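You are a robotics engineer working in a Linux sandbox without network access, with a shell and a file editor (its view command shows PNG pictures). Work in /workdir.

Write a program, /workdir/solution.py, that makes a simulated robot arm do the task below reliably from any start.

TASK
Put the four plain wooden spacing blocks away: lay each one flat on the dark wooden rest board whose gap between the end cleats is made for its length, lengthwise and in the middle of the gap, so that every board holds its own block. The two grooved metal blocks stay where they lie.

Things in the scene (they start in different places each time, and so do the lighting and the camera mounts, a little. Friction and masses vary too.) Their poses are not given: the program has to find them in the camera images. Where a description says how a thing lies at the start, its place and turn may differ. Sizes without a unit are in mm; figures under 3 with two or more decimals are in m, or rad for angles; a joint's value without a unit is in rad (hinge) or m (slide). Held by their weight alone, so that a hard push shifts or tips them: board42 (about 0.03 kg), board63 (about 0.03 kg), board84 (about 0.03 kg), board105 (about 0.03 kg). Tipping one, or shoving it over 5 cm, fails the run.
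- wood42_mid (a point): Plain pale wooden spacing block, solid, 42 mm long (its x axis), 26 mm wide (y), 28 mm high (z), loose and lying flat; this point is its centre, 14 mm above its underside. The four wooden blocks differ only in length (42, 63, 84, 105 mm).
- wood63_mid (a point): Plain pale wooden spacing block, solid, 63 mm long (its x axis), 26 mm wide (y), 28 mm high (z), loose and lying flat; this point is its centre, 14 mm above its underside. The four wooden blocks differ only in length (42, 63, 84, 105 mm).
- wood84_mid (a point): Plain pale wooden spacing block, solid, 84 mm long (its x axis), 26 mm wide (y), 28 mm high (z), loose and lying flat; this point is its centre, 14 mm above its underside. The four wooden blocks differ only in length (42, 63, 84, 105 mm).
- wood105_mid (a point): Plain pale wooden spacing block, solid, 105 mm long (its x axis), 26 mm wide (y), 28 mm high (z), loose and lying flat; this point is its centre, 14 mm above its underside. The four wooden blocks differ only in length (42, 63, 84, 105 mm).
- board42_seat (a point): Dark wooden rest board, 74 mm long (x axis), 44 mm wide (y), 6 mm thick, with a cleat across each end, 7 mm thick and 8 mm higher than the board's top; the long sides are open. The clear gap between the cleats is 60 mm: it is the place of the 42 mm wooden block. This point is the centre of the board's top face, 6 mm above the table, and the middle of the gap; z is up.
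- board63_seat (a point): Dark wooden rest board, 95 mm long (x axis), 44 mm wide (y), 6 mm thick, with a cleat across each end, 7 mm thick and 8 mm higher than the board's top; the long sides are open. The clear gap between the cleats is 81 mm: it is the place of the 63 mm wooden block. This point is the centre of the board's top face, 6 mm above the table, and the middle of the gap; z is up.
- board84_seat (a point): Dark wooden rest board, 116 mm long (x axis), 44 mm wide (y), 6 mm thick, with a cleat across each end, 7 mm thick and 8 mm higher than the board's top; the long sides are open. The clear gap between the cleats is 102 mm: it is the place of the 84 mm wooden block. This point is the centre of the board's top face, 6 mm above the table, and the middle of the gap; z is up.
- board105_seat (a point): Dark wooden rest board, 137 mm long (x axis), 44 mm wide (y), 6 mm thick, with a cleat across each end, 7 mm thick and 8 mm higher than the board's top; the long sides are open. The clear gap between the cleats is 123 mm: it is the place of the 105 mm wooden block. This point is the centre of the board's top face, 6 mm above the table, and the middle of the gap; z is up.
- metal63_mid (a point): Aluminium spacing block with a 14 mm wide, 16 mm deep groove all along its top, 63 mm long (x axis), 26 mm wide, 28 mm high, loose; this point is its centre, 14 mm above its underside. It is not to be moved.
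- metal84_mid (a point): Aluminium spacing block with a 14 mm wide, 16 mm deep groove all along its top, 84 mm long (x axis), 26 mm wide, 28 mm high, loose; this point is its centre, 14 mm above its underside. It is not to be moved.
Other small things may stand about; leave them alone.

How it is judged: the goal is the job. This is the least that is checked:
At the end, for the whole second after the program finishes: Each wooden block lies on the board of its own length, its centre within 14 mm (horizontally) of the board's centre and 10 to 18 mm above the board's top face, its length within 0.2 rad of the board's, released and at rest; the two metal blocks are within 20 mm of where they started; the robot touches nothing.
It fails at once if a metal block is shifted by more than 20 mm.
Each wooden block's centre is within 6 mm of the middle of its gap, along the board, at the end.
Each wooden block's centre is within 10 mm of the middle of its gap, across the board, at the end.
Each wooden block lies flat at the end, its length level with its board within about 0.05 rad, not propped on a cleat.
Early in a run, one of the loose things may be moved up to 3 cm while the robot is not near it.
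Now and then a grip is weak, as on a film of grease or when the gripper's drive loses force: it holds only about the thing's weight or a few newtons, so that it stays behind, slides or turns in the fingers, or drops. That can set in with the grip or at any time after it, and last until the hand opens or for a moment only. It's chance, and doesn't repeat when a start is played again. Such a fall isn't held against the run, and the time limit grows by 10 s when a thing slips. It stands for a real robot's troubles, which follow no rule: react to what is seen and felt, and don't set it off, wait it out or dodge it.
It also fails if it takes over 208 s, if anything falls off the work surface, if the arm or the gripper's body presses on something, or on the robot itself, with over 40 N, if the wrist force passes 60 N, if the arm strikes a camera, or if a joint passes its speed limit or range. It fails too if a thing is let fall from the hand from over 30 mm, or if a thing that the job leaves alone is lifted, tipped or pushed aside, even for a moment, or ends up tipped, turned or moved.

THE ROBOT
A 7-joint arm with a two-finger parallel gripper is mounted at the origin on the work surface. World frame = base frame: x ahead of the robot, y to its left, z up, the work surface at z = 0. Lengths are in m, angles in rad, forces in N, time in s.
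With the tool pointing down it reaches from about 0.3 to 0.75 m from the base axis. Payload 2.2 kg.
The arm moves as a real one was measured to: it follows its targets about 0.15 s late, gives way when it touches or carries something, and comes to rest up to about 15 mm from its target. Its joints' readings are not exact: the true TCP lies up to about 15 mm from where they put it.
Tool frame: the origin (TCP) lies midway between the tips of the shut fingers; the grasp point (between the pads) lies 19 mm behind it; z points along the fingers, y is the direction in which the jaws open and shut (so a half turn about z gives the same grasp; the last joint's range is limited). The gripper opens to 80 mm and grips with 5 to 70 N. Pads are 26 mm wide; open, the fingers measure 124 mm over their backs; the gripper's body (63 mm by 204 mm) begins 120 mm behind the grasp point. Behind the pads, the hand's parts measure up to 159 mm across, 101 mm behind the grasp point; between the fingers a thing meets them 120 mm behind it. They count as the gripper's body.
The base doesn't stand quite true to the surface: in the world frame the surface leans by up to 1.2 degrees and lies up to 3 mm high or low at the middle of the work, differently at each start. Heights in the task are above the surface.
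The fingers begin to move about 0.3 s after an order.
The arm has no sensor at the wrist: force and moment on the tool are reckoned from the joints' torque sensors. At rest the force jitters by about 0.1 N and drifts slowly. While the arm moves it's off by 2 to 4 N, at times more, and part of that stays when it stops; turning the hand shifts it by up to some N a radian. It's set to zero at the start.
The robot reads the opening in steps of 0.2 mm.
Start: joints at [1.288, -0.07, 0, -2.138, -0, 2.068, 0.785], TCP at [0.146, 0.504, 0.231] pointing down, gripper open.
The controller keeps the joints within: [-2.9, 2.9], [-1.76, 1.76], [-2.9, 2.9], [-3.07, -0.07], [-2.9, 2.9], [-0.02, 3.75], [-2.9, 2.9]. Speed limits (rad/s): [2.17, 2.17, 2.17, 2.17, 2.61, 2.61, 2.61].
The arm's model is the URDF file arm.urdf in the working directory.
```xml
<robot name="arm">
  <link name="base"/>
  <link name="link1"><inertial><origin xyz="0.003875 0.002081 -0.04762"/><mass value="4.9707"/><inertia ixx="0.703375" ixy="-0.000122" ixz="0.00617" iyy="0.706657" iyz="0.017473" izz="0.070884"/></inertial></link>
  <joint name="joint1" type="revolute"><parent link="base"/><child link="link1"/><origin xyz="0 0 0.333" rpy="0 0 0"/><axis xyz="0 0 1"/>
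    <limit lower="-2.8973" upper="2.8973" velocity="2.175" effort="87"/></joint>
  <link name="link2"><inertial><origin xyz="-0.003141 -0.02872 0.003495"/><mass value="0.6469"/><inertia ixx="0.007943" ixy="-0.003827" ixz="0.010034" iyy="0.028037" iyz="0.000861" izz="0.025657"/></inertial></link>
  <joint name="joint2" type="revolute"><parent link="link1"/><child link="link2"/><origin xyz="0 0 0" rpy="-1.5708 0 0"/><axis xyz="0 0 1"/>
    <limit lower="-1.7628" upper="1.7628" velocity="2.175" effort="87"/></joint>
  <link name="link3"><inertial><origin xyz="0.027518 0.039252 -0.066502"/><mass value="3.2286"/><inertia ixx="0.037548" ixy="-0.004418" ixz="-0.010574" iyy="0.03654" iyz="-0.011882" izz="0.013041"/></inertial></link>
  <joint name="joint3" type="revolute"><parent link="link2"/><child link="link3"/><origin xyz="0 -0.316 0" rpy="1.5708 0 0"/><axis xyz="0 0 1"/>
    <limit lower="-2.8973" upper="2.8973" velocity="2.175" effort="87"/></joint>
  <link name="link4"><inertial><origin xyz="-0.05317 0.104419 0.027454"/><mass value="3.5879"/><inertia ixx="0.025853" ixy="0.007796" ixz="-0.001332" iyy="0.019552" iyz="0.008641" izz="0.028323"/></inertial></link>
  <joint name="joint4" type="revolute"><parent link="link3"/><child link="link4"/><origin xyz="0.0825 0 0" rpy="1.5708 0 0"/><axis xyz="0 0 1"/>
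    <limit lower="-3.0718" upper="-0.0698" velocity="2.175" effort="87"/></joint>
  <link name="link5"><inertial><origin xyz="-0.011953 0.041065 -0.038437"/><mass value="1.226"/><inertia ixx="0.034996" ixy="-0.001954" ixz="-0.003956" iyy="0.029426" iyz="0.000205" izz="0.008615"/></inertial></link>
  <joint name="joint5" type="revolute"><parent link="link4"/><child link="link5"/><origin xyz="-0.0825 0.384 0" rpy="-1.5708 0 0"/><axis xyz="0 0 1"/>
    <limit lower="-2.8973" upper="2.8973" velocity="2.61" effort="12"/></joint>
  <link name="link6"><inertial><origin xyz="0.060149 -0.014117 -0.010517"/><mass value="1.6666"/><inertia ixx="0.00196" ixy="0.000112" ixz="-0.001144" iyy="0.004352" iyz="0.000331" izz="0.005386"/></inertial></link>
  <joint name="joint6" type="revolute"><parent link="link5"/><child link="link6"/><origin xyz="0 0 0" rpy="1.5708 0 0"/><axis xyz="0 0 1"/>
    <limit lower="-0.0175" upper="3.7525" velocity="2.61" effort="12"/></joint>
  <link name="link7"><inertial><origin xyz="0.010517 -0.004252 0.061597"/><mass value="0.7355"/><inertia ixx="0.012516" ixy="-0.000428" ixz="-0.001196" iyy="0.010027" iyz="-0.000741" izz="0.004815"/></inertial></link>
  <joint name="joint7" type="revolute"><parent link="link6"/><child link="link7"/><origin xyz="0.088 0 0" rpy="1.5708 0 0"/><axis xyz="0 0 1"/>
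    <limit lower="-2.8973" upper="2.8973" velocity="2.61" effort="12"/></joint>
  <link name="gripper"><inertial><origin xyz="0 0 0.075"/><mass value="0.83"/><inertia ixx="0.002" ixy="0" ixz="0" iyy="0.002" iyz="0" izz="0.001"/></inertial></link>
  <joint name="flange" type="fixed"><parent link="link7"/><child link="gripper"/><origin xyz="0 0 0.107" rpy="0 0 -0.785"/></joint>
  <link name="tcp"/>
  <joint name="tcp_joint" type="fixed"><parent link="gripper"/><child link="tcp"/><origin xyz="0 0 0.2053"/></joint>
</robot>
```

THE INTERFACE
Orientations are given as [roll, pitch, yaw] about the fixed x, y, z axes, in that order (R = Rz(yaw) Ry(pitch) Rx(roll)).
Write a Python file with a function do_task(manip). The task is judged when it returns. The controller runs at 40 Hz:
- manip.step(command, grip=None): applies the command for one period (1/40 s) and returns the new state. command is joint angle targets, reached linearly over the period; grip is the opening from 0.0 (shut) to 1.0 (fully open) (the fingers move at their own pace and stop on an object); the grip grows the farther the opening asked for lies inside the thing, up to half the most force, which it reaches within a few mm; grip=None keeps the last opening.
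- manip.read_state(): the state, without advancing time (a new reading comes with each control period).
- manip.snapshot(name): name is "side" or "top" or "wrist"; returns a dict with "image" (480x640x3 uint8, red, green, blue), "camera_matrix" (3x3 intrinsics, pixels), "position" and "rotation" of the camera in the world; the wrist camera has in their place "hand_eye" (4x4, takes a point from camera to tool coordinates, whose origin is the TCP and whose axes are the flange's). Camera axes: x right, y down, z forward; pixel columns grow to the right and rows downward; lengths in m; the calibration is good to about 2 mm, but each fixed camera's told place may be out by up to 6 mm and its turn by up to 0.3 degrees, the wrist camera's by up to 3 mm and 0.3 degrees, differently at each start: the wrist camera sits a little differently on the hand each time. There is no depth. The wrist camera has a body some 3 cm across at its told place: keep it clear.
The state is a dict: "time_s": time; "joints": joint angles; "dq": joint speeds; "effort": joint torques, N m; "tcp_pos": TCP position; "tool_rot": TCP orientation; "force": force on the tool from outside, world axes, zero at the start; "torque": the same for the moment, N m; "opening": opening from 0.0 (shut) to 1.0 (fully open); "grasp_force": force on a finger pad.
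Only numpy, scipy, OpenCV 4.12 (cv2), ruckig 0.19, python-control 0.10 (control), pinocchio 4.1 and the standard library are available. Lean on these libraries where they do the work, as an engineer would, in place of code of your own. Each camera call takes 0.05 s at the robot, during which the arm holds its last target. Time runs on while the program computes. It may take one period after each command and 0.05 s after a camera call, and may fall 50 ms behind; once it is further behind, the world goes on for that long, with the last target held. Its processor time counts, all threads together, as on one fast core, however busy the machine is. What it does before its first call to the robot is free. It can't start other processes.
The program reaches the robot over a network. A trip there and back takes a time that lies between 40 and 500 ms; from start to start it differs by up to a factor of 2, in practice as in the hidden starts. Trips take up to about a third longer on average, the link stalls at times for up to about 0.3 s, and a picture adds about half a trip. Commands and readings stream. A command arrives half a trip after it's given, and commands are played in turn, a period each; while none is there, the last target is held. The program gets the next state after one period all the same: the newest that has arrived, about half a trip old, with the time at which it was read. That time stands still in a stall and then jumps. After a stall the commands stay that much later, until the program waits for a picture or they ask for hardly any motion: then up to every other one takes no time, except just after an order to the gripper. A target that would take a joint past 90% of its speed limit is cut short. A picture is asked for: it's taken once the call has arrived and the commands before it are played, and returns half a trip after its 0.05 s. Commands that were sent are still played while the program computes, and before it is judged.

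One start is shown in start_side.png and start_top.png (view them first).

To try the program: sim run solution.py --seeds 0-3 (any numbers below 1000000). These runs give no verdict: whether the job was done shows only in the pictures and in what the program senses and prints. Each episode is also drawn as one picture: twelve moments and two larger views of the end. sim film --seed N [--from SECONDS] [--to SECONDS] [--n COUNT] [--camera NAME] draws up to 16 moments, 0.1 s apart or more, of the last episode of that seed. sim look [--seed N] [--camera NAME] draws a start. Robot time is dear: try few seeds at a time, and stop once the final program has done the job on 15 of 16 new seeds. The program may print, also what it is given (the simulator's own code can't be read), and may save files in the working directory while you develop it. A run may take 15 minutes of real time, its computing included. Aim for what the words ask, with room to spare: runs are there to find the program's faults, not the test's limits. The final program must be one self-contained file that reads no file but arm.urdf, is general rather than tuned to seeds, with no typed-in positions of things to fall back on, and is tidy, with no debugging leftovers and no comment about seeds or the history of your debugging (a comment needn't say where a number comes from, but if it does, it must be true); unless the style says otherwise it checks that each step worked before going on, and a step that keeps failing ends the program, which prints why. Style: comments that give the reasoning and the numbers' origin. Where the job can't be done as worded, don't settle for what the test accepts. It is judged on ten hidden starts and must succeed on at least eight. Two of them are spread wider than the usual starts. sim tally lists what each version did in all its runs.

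```bash
cd /workdir; ls -la; sim --help; nproc; python3 --version
```

View /workdir/start_side.png

View /workdir/start_top.png

```text
total 780
drwxr-xr-x  3 agent agent   4096 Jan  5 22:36 .
drwxr-xr-x 23 root  root    4096 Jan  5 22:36 ..
-rw-r--r--  1 agent agent   3568 Jan  1  1970 arm.urdf
drwxr-xr-x  2 agent agent   4096 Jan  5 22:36 pics
-rw-r--r--  1 agent agent 409999 Jan  1  1970 start_side.png
-rw-r--r--  1 agent agent 367171 Jan  1  1970 start_top.png
usage: sim [-h] {run,look,film,tally} ...

positional arguments:
  {run,look,film,tally}

options:
  -h, --help            show this help message and exit
4
Python 3.13.15
```

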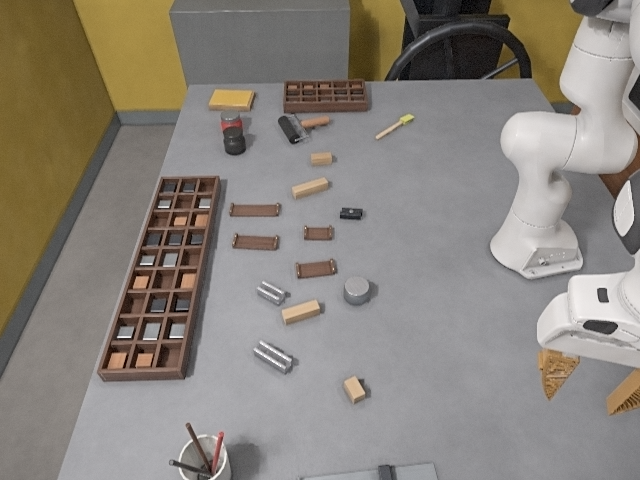

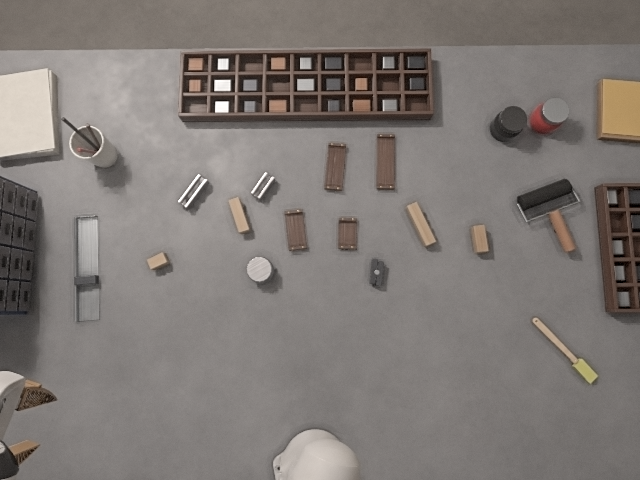

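```bash
cd /workdir; for c in run look film tally; do sim $c --help; done; for s in 1 2 3 4 5 6; do sim look --seed $s --camera top; done; sim look --seed 1 --camera wrist; ls pics; python3 -c "import cv2,scipy,pinocchio,ruckig;print('ok')"; python3 -c "import matplotlib"
```

```text
usage: sim run [-h] [--seeds SEEDS] [--film] program

positional arguments:
  program

options:
  -h, --help     show this help message and exit
  --seeds SEEDS
  --film
usage: sim look [-h] [--seed SEED] [--camera CAMERA]

options:
  -h, --help       show this help message and exit
  --seed SEED
  --camera CAMERA
usage: sim film [-h] [--seed SEED] [--from START] [--to STOP] [--n N]
                [--camera CAMERA]

options:
  -h, --help       show this help message and exit
  --seed SEED
  --from START
  --to STOP
  --n N
  --camera CAMERA
usage: sim tally [-h] [program]

positional arguments:
  program

options:
  -h, --help  show this help message and exit
picture: /workdir/pics/look_1.png
picture: /workdir/pics/look_2.png
picture: /workdir/pics/look_3.png
picture: /workdir/pics/look_4.png
picture: /workdir/pics/look_5.png
picture: /workdir/pics/look_6.png
picture: /workdir/pics/look_7.png
look_1.png
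look_2.png
look_3.png
look_4.png
look_5.png
look_6.png
look_7.png
ok
```

```bash
cd /workdir; python3 -c "
import cv2,numpy as np
I=[cv2.imread(f'pics/look_{i}.png') for i in range(1,8)]
print([i.shape for i in I])
cv2.imwrite('m.png',np.vstack([np.hstack(I[0:2]),np.hstack(I[2:4]),np.hstack(I[4:6])]))"
```

View /workdir/m.png

View /workdir/pics/look_7.png

```text
[(480, 640, 3), (480, 640, 3), (480, 640, 3), (480, 640, 3), (480, 640, 3), (480, 640, 3), (480, 640, 3)]
```

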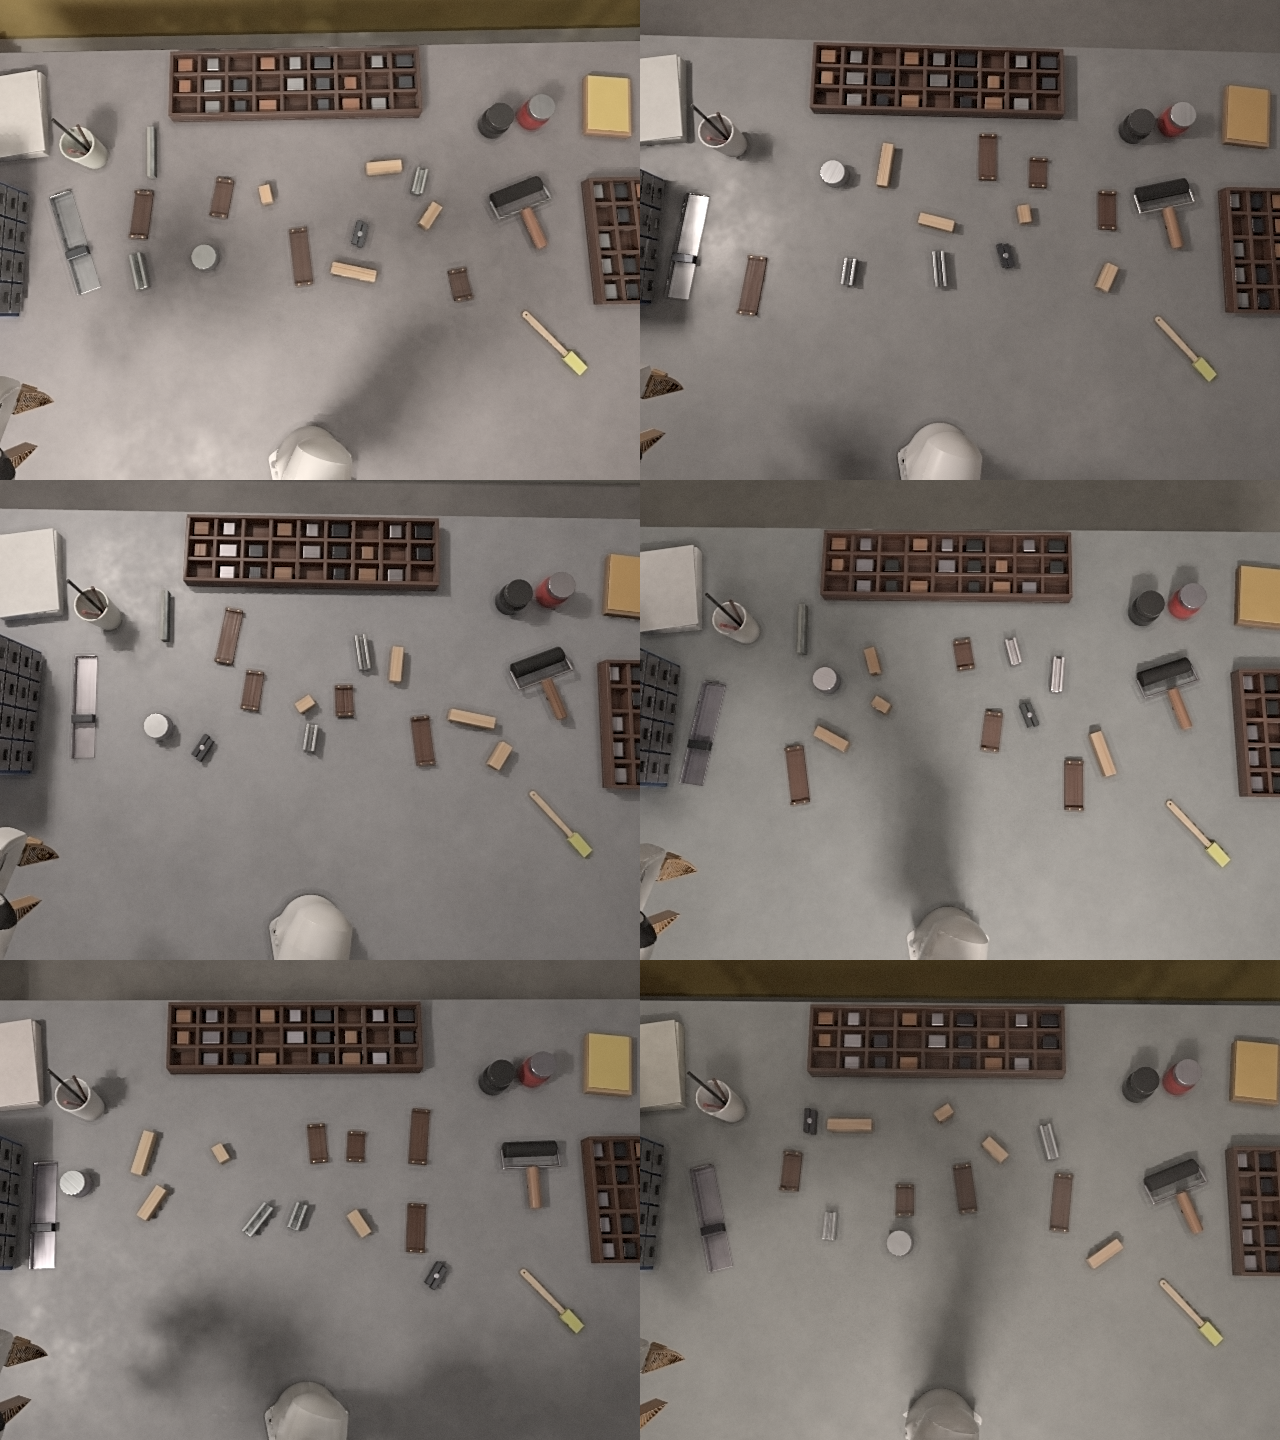

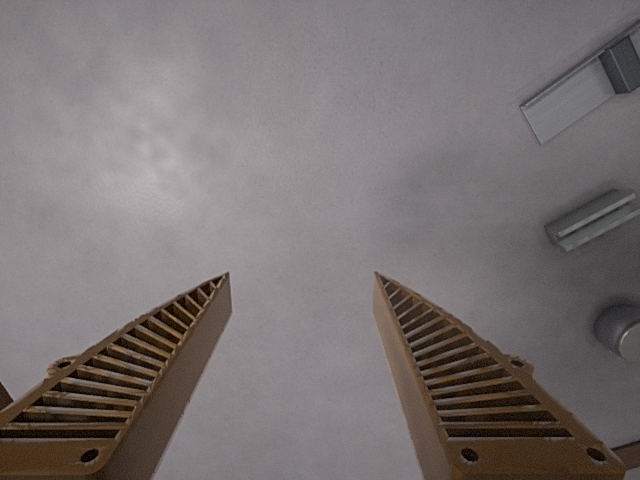

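```bash
cd /workdir; mkdir -p d; cat > probe0.py <<'E'
import numpy as np, pickle, time, os
def do_task(m):
    np.set_printoptions(precision=4,suppress=True)
    s=m.read_state(); print(s)
    out={}
    for n in ['top','side','wrist']:
        out[n]=m.snapshot(n); print(n,{k:v for k,v in out[n].items() if k!='image'}, m.read_state()['time_s'])
    out['s']=s
    pickle.dump(out,open('d/start_%d.pkl'%(int(out['top']['image'].sum())%100000),'wb'))
    print(os.getcwd(), __file__)
E
sim run probe0.py --seeds 1-2; ls d
```

```text
seed 1: ran (2.92 s)
  peaks (forces smoothed over 0.04 s; joint_speed as a share of its limit): {'wrist_N': 0.03, 'joint_speed': 0.0}
  printed:
    {'time_s': 0.0, 'joints': array([ 1.288 , -0.0709,  0.    , -2.1401,  0.    ,  2.068 ,  0.785 ]), 'dq': array([-0.002 , -0.0001,  0.0023,  0.002 ,  0.0013,  0.0015,  0.0011]), 'effort': array([ -0.4753, -27.6344,  -0.5225,  23.0319,   0.5819,   2.4897,
             0.0988]), 'tcp_pos': array([0.1463, 0.5034, 0.2306]), 'tool_rot': array([-3.1416,  0.0012,  1.288 ]), 'force': array([0., 0., 0.]), 'torque': array([ 0.0025, -0.0058,  0.0017]), 'grasp_force': 0.0, 'opening': 1.0004347826086957}
    top {'camera_matrix': array([[499.6399,   0.    , 316.7164],
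           [  0.    , 499.6399, 232.6257],
           [  0.    ,   0.    ,   1.    ]]), 'position': array([ 0.3433, -0.017 ,  1.1986]), 'rotation': array([-3.0023,  0.0024, -1.5908])} 0.375
    side {'camera_matrix': array([[459.7596,   0.    , 323.4574],
           [  0.    , 459.7596, 241.0914],
           [  0.    ,   0.    ,   1.    ]]), 'position': array([0.5487, 0.7777, 0.8769]), 'rotation': array([-2.3776, -0.0019,  3.09  ])} 0.9167
    wrist {'camera_matrix': array([[356.2853,   0.    , 318.2679],
           [  0.    , 356.2853, 238.8932],
           [  0.    ,   0.    ,   1.    ]]), 'hand_eye': array([[ 0.0007, -0.9588, -0.2841,  0.0835],
           [ 1.    ,  0.0006,  0.0005,  0.0075],
           [-0.0003, -0.2841,  0.9588, -0.1837],
           [ 0.    ,  0.    ,  0.    ,  1.    ]])} 1.4583
    /workdir /workdir/probe0.py
seed 2: ran (2.54 s)
  peaks (forces smoothed over 0.04 s; joint_speed as a share of its limit): {'wrist_N': 0.03, 'joint_speed': 0.0}
  printed:
    {'time_s': 0.0, 'joints': array([ 1.288 , -0.071 ,  0.    , -2.1401, -0.    ,  2.068 ,  0.785 ]), 'dq': array([ 0.0014,  0.0009,  0.0015, -0.0011,  0.0014,  0.0001,  0.0001]), 'effort': array([ -0.0362, -28.1894,  -0.0997,  22.8594,   0.5683,   2.4353,
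             0.0681]), 'tcp_pos': array([0.1463, 0.5034, 0.2306]), 'tool_rot': array([3.1416, 0.0012, 1.288 ]), 'force': array([0., 0., 0.]), 'torque': array([ 0.0006,  0.0033, -0.0018]), 'grasp_force': 0.0, 'opening': 1.0004347826086957}
    top {'camera_matrix': array([[499.6399,   0.    , 316.7164],
           [  0.    , 499.6399, 232.6257],
           [  0.    ,   0.    ,   1.    ]]), 'position': array([ 0.3307, -0.018 ,  1.2003]), 'rotation': array([-2.9869, -0.0133, -1.5564])} 0.275
    side {'camera_matrix': array([[459.7596,   0.    , 323.4574],
           [  0.    , 459.7596, 241.0914],
           [  0.    ,   0.    ,   1.    ]]), 'position': array([0.5273, 0.7681, 0.9108]), 'rotation': array([-2.3954,  0.0014,  3.137 ])} 0.7083
    wrist {'camera_matrix': array([[356.2853,   0.    , 318.2679],
           [  0.    , 356.2853, 238.8932],
           [  0.    ,   0.    ,   1.    ]]), 'hand_eye': array([[ 0.0007, -0.9588, -0.2841,  0.0835],
           [ 1.    ,  0.0006,  0.0005,  0.0075],
           [-0.0003, -0.2841,  0.9588, -0.1837],
           [ 0.    ,  0.    ,  0.    ,  1.    ]])} 1.125
    /workdir /workdir/probe0.py
2 run
start_42927.pkl
start_69393.pkl
```

```bash
cd /workdir; for s in 7 8 9 10 11 12 13 14 15 16 17 18; do sim look --seed $s --camera top >/dev/null; done; python3 -c "
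import cv2,numpy as np
I=[cv2.imread(f'pics/look_{i}.png')[40:400] for i in range(8,20)]
cv2.imwrite('m.png',np.vstack([np.hstack(I[k:k+3]) for k in (0,3,6,9)]))
a=cv2.imread('pics/look_1.png')[130:320,120:600]
a=cv2.resize(a,None,fx=3,fy=3,interpolation=cv2.INTER_CUBIC)
f=a.astype(float)+1
w=np.log(f[...,2]/f[...,0]); g=np.log(f[...,2]/f[...,1])
c=lambda x:cv2.cvtColor(np.clip(x,0,255).astype(np.uint8),cv2.COLOR_GRAY2BGR)
cv2.imwrite('z.png',np.vstack([a,c(w*400),c(g*600)]))
"
```

View /workdir/m.png

View /workdir/z.png

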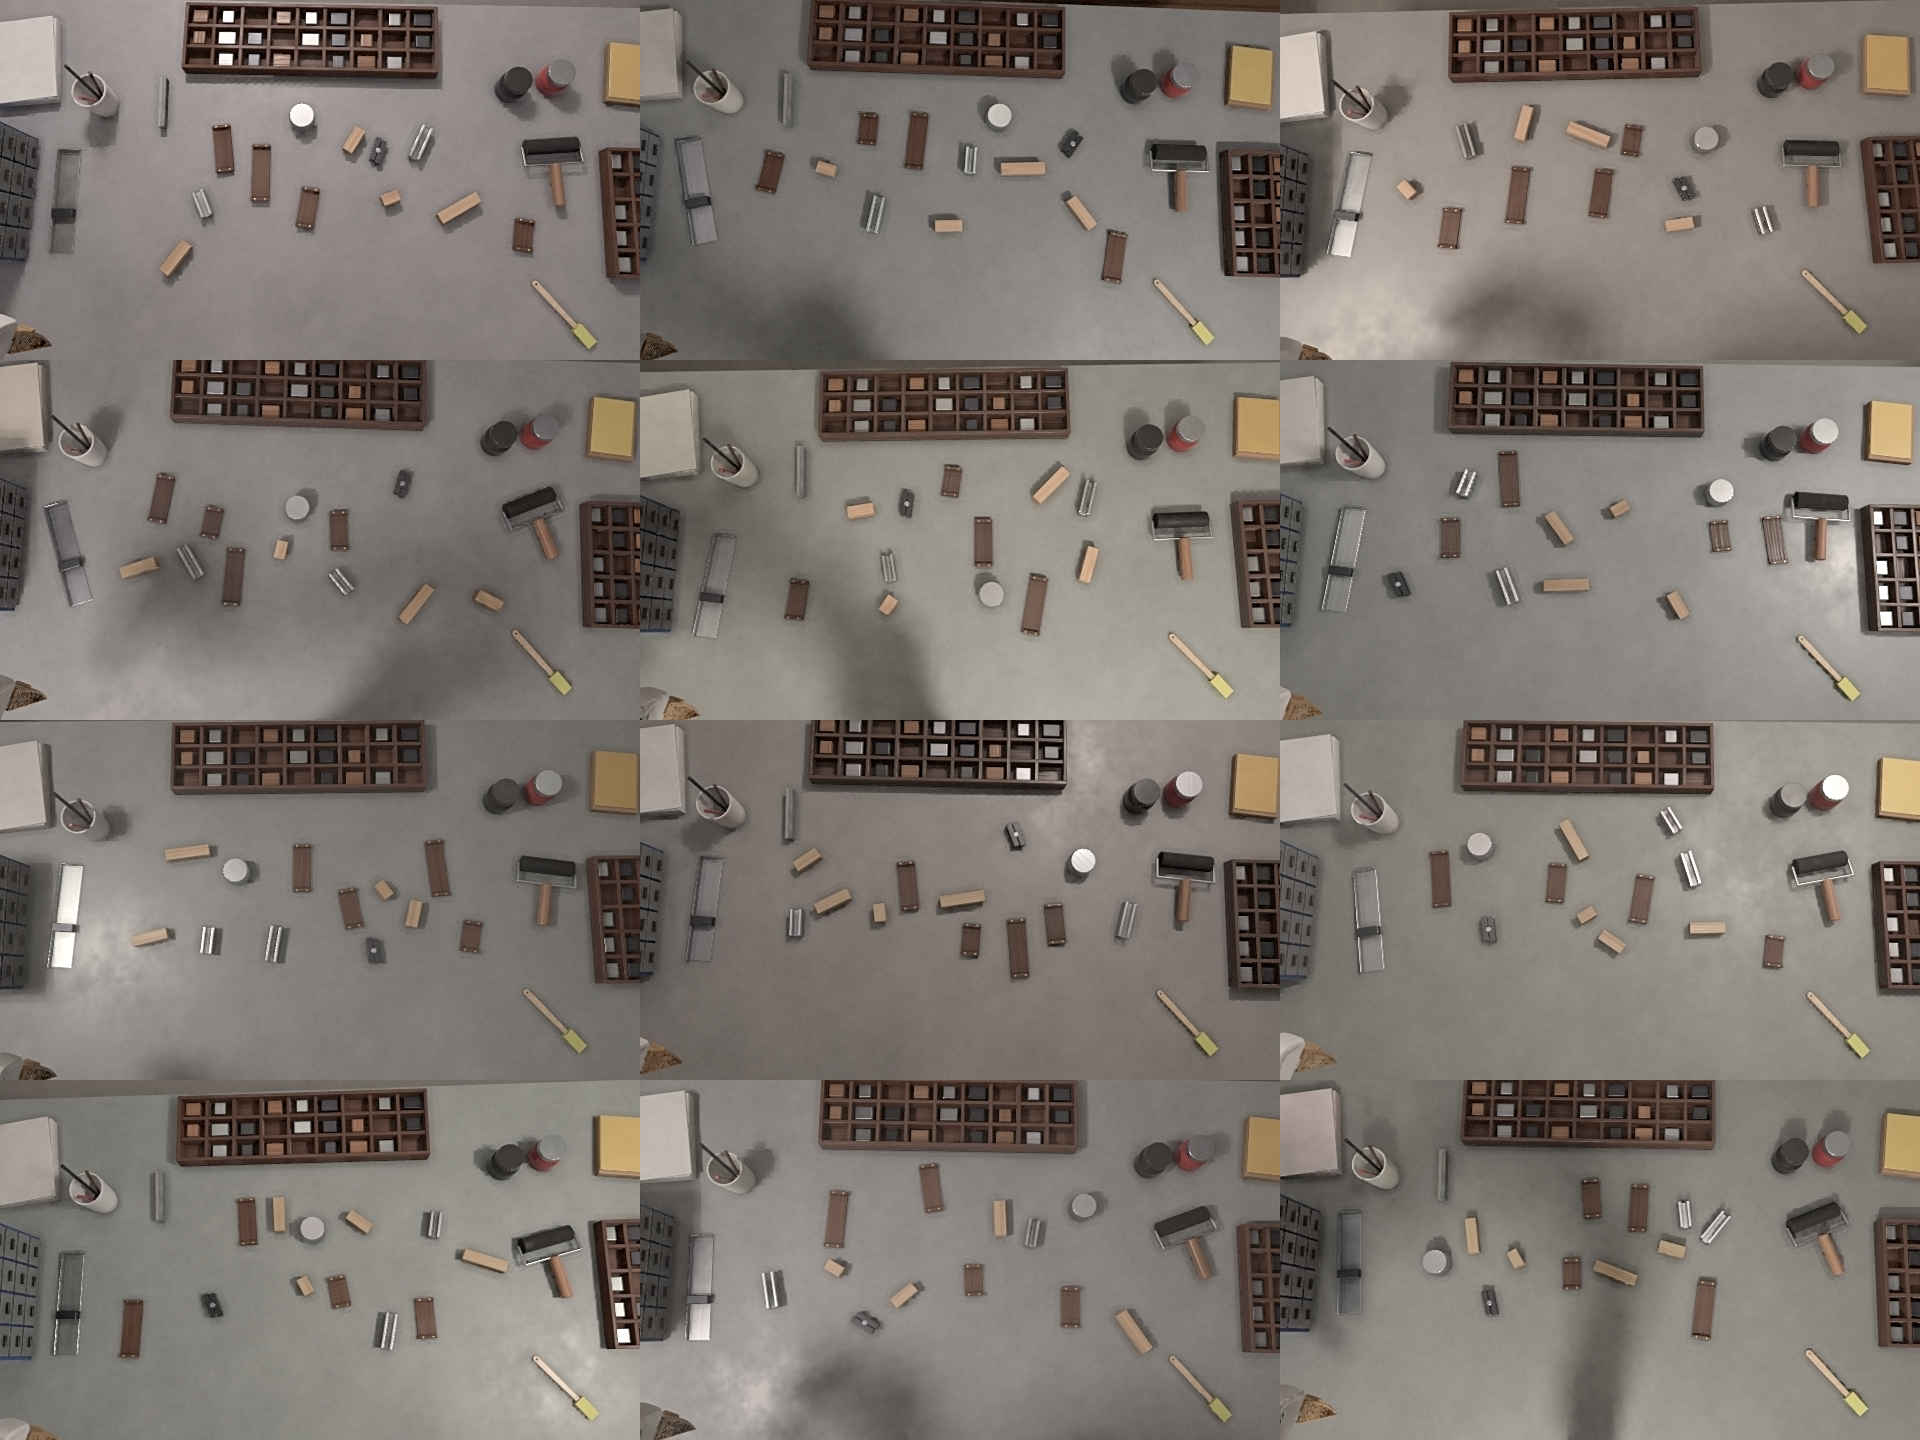

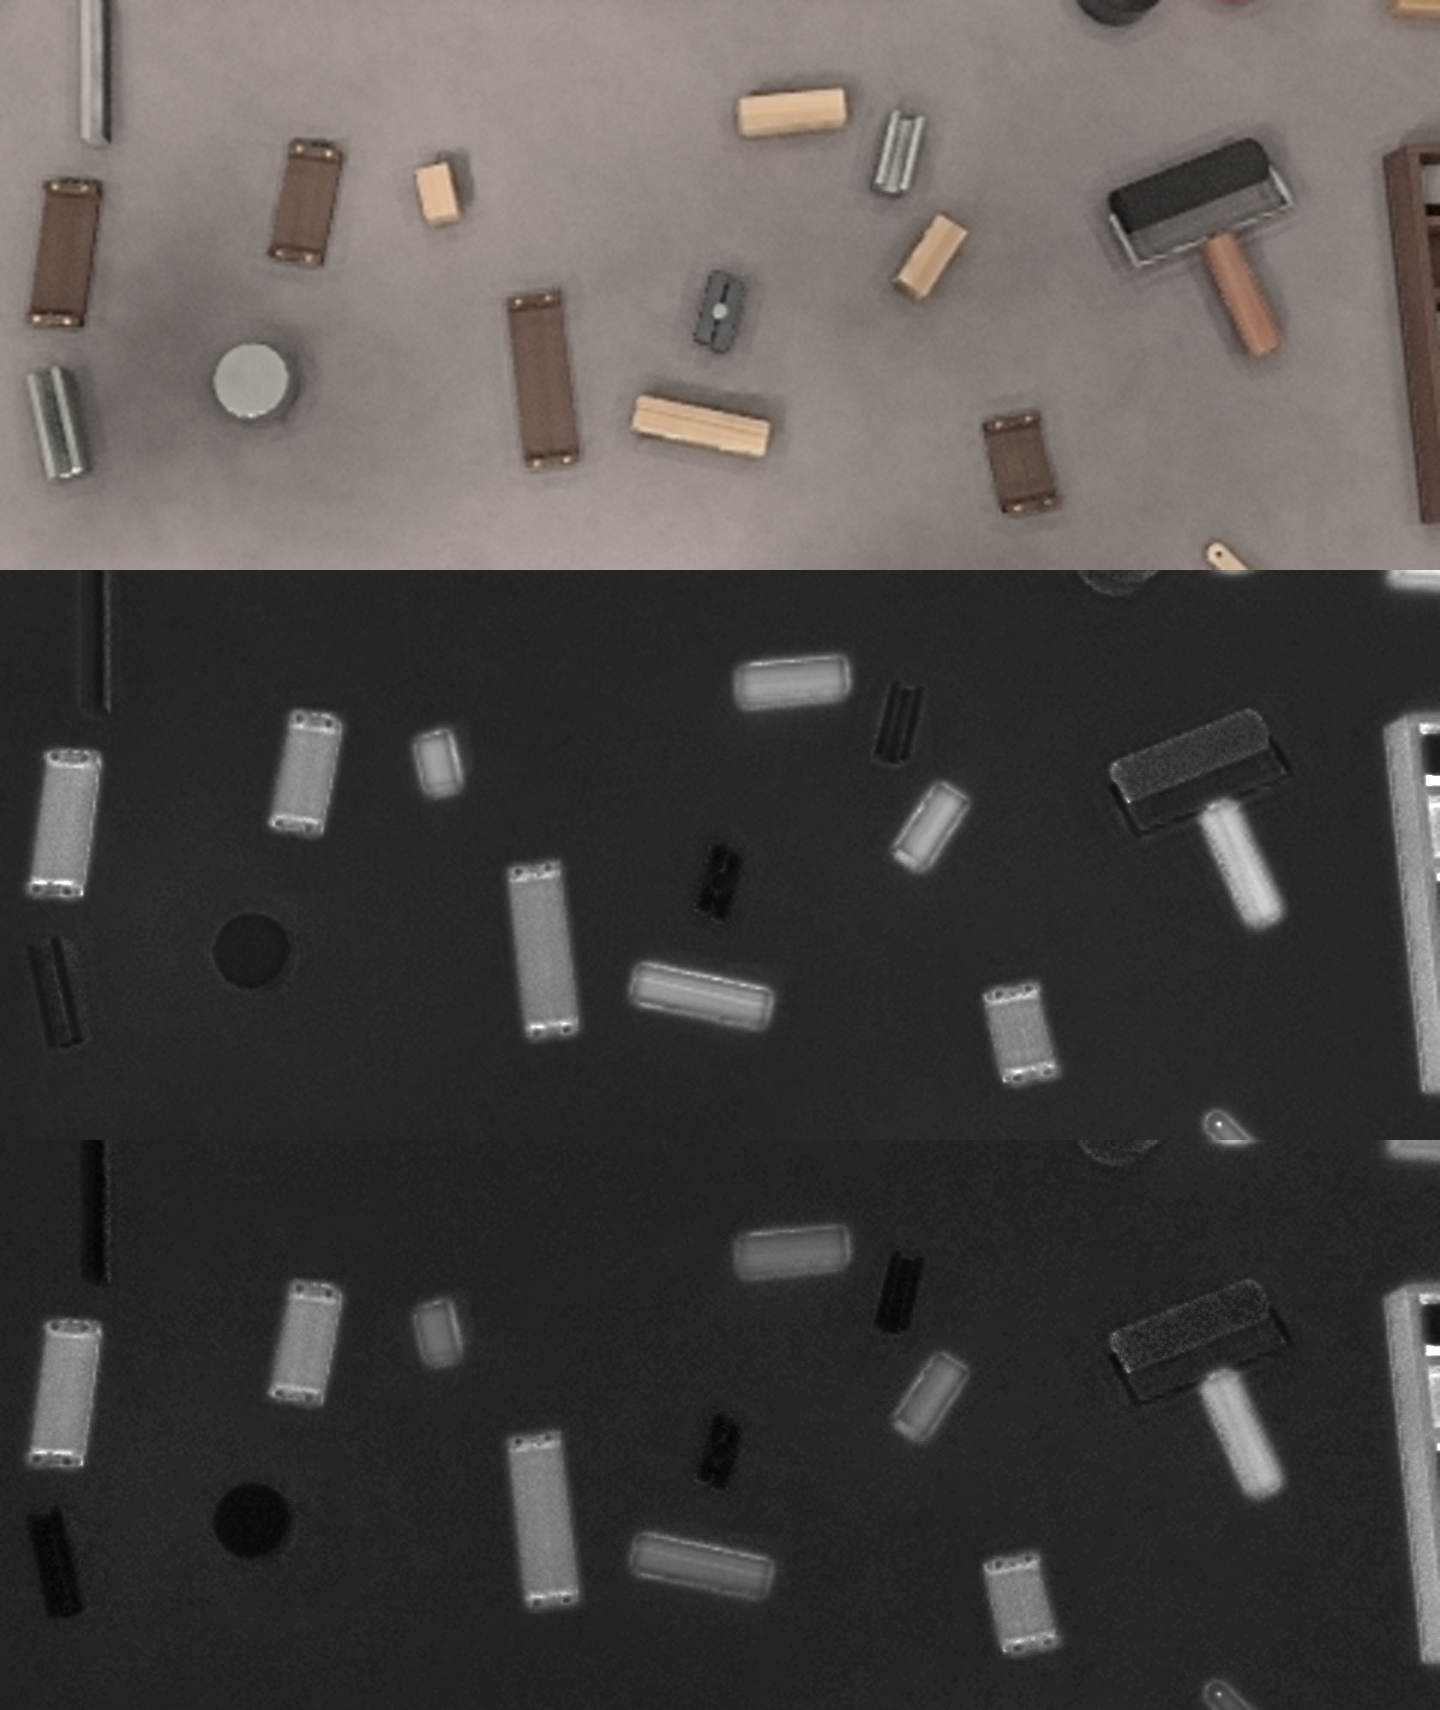

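```bash
cd /workdir; cat > t1.py <<'E'
import cv2,numpy as np,pickle,glob
from scipy.spatial.transform import Rotation as Rot
d=pickle.load(open(glob.glob('d/start*')[0],'rb'))['top']
K=d['camera_matrix'];R=Rot.from_euler('xyz',[-2.995,0,-1.571]).as_matrix();p=np.array([.335,-.01,1.2])
def bp(uv,z):
    r=np.c_[uv,np.ones(len(uv))]@np.linalg.inv(K).T@R.T
    return p+r*((z-p[2])/r[:,2:])
for i in [1,2,3,8,10,13,15,19]:
    im=cv2.imread(f'pics/look_{i}.png')[...,::-1].copy()
    f=cv2.GaussianBlur(im.astype(np.float32),(0,0),0.8)
    wb=np.median(f[::4,::4].reshape(-1,3)/f[::4,::4].reshape(-1,3).mean(1,keepdims=True).clip(1),0)
    f/=wb
    w=(f[...,0]-f[...,2])/(f[...,0]+f[...,2]+10)
    n,l,st,c=cv2.connectedComponentsWithStats((w>0.08).astype(np.uint8))
    print(i,wb)
    for k in range(1,n):
        if not 80<st[k,4]<2000: continue
        v,u=np.nonzero(l==k); P=bp(np.c_[u,v],0.012)
        (x,y),(a,b),t=cv2.minAreaRect((P[:,:2]*1000).astype(np.float32))
        if np.hypot(x,y)>850: continue
        m=np.median(f[v,u],0)
        print('  %4d %4d L%4d W%3d'%(x,y,max(a,b),min(a,b)),m.round(), 'w%.2f hue%.2f rel%.2f'%(np.median(w[v,u]),(m[1]-m[2])/(m[0]-m[2]), m.mean()/np.median(f[max(0,v.min()-15):v.max()+15,max(0,u.min()-15):u.max()+15])))
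E
python3 t1.py
```

```text
1 [1.0536081  0.99122965 0.9552877 ]
   673 -174 L  91 W 38 [190. 171. 145.] w0.12 hue0.57 rel1.25
   598  220 L  97 W 41 [103.  88.  81.] w0.12 hue0.34 rel0.68
   605  113 L  49 W 34 [199. 182. 156.] w0.11 hue0.60 rel1.20
   556  413 L 118 W 44 [93. 79. 72.] w0.12 hue0.33 rel0.65
   552 -282 L  74 W 34 [168. 149. 125.] w0.12 hue0.55 rel1.23
   523 -531 L 106 W 34 [136. 110.  95.] w0.16 hue0.37 rel0.95
   454   28 L 133 W 40 [102.  88.  81.] w0.11 hue0.33 rel0.66
   418  -97 L 110 W 35 [190. 171. 146.] w0.11 hue0.56 rel1.24
   387 -348 L  72 W 42 [88. 76. 70.] w0.11 hue0.34 rel0.63
   252 -564 L 184 W 35 [197. 186. 149.] w0.11 hue0.78 rel1.27
   133  647 L  90 W 59 [110.  95.  80.] w0.16 hue0.51 rel0.55
    10  663 L  65 W 40 [108.  95.  82.] w0.13 hue0.47 rel0.53
2 [1.048511  0.9944953 0.9567521]
   698  -85 L 117 W 42 [87. 70. 63.] w0.15 hue0.29 rel0.65
   678  164 L 112 W 36 [175. 156. 136.] w0.13 hue0.51 rel1.22
   658 -208 L  75 W 43 [80. 65. 58.] w0.16 hue0.30 rel0.59
   565 -373 L  96 W 43 [75. 60. 53.] w0.16 hue0.28 rel0.58
   555 -173 L  49 W 36 [150. 133. 114.] w0.14 hue0.52 rel1.14
   523 -528 L 105 W 35 [118.  96.  82.] w0.17 hue0.39 rel1.06
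   535   38 L  91 W 33 [177. 159. 136.] w0.12 hue0.54 rel1.28
   384  472 L 135 W 44 [102.  87.  81.] w0.11 hue0.27 rel0.65
   403 -365 L  70 W 40 [158. 138. 117.] w0.13 hue0.50 rel1.23
   236 -539 L 183 W 35 [147. 139. 106.] w0.10 hue0.81 rel1.23
   165  672 L  92 W 60 [67. 56. 45.] w0.19 hue0.49 rel0.44
    38  693 L  70 W 39 [87. 74. 62.] w0.17 hue0.50 rel0.63
3 [1.034111  0.9942137 0.9715419]
   699  206 L 139 W 42 [117. 101.  93.] w0.11 hue0.32 rel0.68
   629 -204 L  93 W 35 [176. 155. 131.] w0.13 hue0.54 rel1.15
   564  145 L  96 W 42 [104.  87.  79.] w0.13 hue0.31 rel0.62
   544 -581 L 106 W 33 [105.  84.  73.] w0.18 hue0.36 rel0.80
   537  -75 L  76 W 41 [90. 74. 67.] w0.15 hue0.32 rel0.58
   531   18 L  44 W 34 [177. 159. 137.] w0.13 hue0.53 rel1.12
   494 -380 L 116 W 35 [170. 149. 126.] w0.14 hue0.52 rel1.16
   443 -261 L 116 W 44 [90. 72. 64.] w0.17 hue0.32 rel0.58
   407 -443 L  71 W 39 [163. 142. 117.] w0.14 hue0.54 rel1.14
   250 -578 L 187 W 34 [153. 145. 108.] w0.11 hue0.82 rel1.13
   193  638 L  90 W 62 [69. 58. 48.] w0.18 hue0.46 rel0.49
    59  655 L  74 W 53 [83. 71. 60.] w0.17 hue0.49 rel0.59
8 [1.0388124  0.9845017  0.97669125]
   618  217 L 119 W 42 [98. 78. 69.] w0.16 hue0.31 rel0.55
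   638 -100 L  73 W 34 [177. 154. 131.] w0.14 hue0.49 rel1.05
   558  125 L 138 W 42 [106.  88.  78.] w0.15 hue0.34 rel0.63
   531 -587 L 108 W 31 [119.  98.  84.] w0.18 hue0.39 rel0.89
   473   12 L  98 W 43 [100.  82.  73.] w0.16 hue0.33 rel0.61
   496 -186 L  49 W 34 [163. 142. 120.] w0.14 hue0.51 rel1.02
   472 -349 L 117 W 34 [175. 151. 125.] w0.14 hue0.53 rel1.11
   408 -500 L  77 W 47 [84. 65. 56.] w0.20 hue0.33 rel0.53
   354  321 L  91 W 37 [161. 138. 114.] w0.16 hue0.51 rel1.02
   225 -583 L 192 W 35 [163. 156. 115.] w0.11 hue0.84 rel1.15
   175  656 L  96 W 62 [79. 66. 54.] w0.18 hue0.49 rel0.53
    49  682 L  82 W 47 [93. 78. 67.] w0.18 hue0.45 rel0.67
10 [1.0657488  0.996381   0.93810457]
   684  167 L  94 W 35 [180. 160. 141.] w0.12 hue0.49 rel1.14
   655    9 L 111 W 38 [175. 150. 131.] w0.12 hue0.44 rel1.08
   640  -94 L  76 W 42 [91. 73. 66.] w0.15 hue0.26 rel0.57
   527 -529 L 105 W 31 [131. 108.  95.] w0.16 hue0.36 rel1.01
   505  180 L 136 W 42 [101.  81.  75.] w0.14 hue0.25 rel0.59
   510  -19 L 117 W 43 [91. 71. 64.] w0.16 hue0.26 rel0.54
   519  442 L  47 W 29 [190. 169. 150.] w0.11 hue0.46 rel1.11
   426  339 L  95 W 43 [111.  92.  86.] w0.12 hue0.25 rel0.62
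   435 -207 L  71 W 31 [178. 156. 138.] w0.11 hue0.47 rel1.14
   289 -524 L  79 W 11 [175. 163. 148.] w0.08 hue0.55 rel1.28
   223 -593 L  97 W 37 [150. 148. 106.] w0.13 hue0.96 rel1.20
   131  646 L  88 W 58 [88. 75. 62.] w0.16 hue0.48 rel0.42
     9  658 L  62 W 45 [89. 78. 69.] w0.13 hue0.45 rel0.45
13 [1.0272375  1.0049739  0.96782553]
   695  205 L 139 W 42 [88. 73. 67.] w0.13 hue0.27 rel0.61
   619  -63 L  48 W 34 [157. 134. 116.] w0.13 hue0.43 rel1.00
   475 -661 L 298 W 22 [45. 36. 32.] w0.15 hue0.31 rel0.32
   570   82 L  91 W 32 [156. 134. 117.] w0.13 hue0.44 rel1.03
   571 -435 L  50 W 39 [109.  95.  90.] w0.09 hue0.25 rel0.64
   547  345 L  96 W 41 [89. 75. 70.] w0.11 hue0.27 rel0.62
   545 -548 L 102 W 31 [129. 102.  87.] w0.17 hue0.36 rel0.69
   551 -306 L  72 W 39 [108.  94.  89.] w0.09 hue0.28 rel0.67
   475 -702 L  50 W 37 [37. 26. 21.] w0.21 hue0.33 rel0.37
   431   65 L 109 W 30 [155. 131. 113.] w0.13 hue0.43 rel1.01
   416 -701 L  49 W 38 [37. 26. 22.] w0.23 hue0.30 rel0.36
   385 -198 L  67 W 34 [166. 146. 129.] w0.13 hue0.45 rel1.04
   358 -725 L  92 W 52 [35. 27. 24.] w0.17 hue0.25 rel0.28
   239 -543 L 187 W 35 [188. 178. 136.] w0.12 hue0.80 rel1.09
   138  665 L  83 W 73 [119. 100.  80.] w0.19 hue0.50 rel0.89
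    25  681 L  49 W 47 [113.  94.  75.] w0.20 hue0.50 rel0.86
15 [1.0598495  0.99396056 0.9460362 ]
   637  356 L  67 W 33 [142. 127. 111.] w0.11 hue0.52 rel1.09
   574  109 L 119 W 41 [82. 71. 66.] w0.11 hue0.31 rel0.62
   540 -555 L 105 W 34 [105.  87.  76.] w0.15 hue0.39 rel0.84
   534  290 L  88 W 34 [145. 131. 114.] w0.11 hue0.54 rel1.13
   541  -20 L 108 W 33 [151. 136. 119.] w0.11 hue0.54 rel1.10
   507  177 L  44 W 31 [152. 140. 122.] w0.10 hue0.58 rel1.20
   480 -244 L  95 W 40 [81. 70. 66.] w0.10 hue0.29 rel0.60
   424 -155 L 137 W 40 [78. 66. 60.] w0.12 hue0.31 rel0.57
   443  -42 L  76 W 40 [75. 64. 59.] w0.12 hue0.31 rel0.56
   251 -546 L 182 W 36 [145. 140. 105.] w0.12 hue0.86 rel1.14
   178  677 L  95 W 64 [91. 76. 60.] w0.19 hue0.51 rel0.77
    54  695 L  65 W 41 [101.  86.  71.] w0.20 hue0.49 rel0.91
19 [1.0354987 1.0078485 0.9565356]
   696    4 L 100 W 43 [74. 60. 54.] w0.15 hue0.28 rel0.65
   672 -112 L 120 W 42 [83. 66. 61.] w0.14 hue0.26 rel0.65
   603  292 L  91 W 31 [172. 153. 131.] w0.12 hue0.54 rel1.19
   558 -575 L 107 W 35 [143. 117. 102.] w0.17 hue0.38 rel0.96
   569 -189 L  66 W 36 [165. 147. 128.] w0.11 hue0.52 rel1.17
   546  184 L  52 W 31 [168. 153. 134.] w0.11 hue0.57 rel1.16
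   509   50 L  73 W 41 [86. 70. 65.] w0.14 hue0.27 rel0.68
   509  -52 L 110 W 36 [124. 108.  91.] w0.13 hue0.51 rel1.07
   424 -264 L 138 W 42 [107.  87.  81.] w0.14 hue0.25 rel0.66
   251 -566 L 182 W 36 [197. 183. 142.] w0.11 hue0.75 rel1.27
   198  642 L  90 W 60 [123. 102.  83.] w0.19 hue0.48 rel0.76
    72  658 L  69 W 43 [108.  90.  76.] w0.18 hue0.46 rel0.66
```

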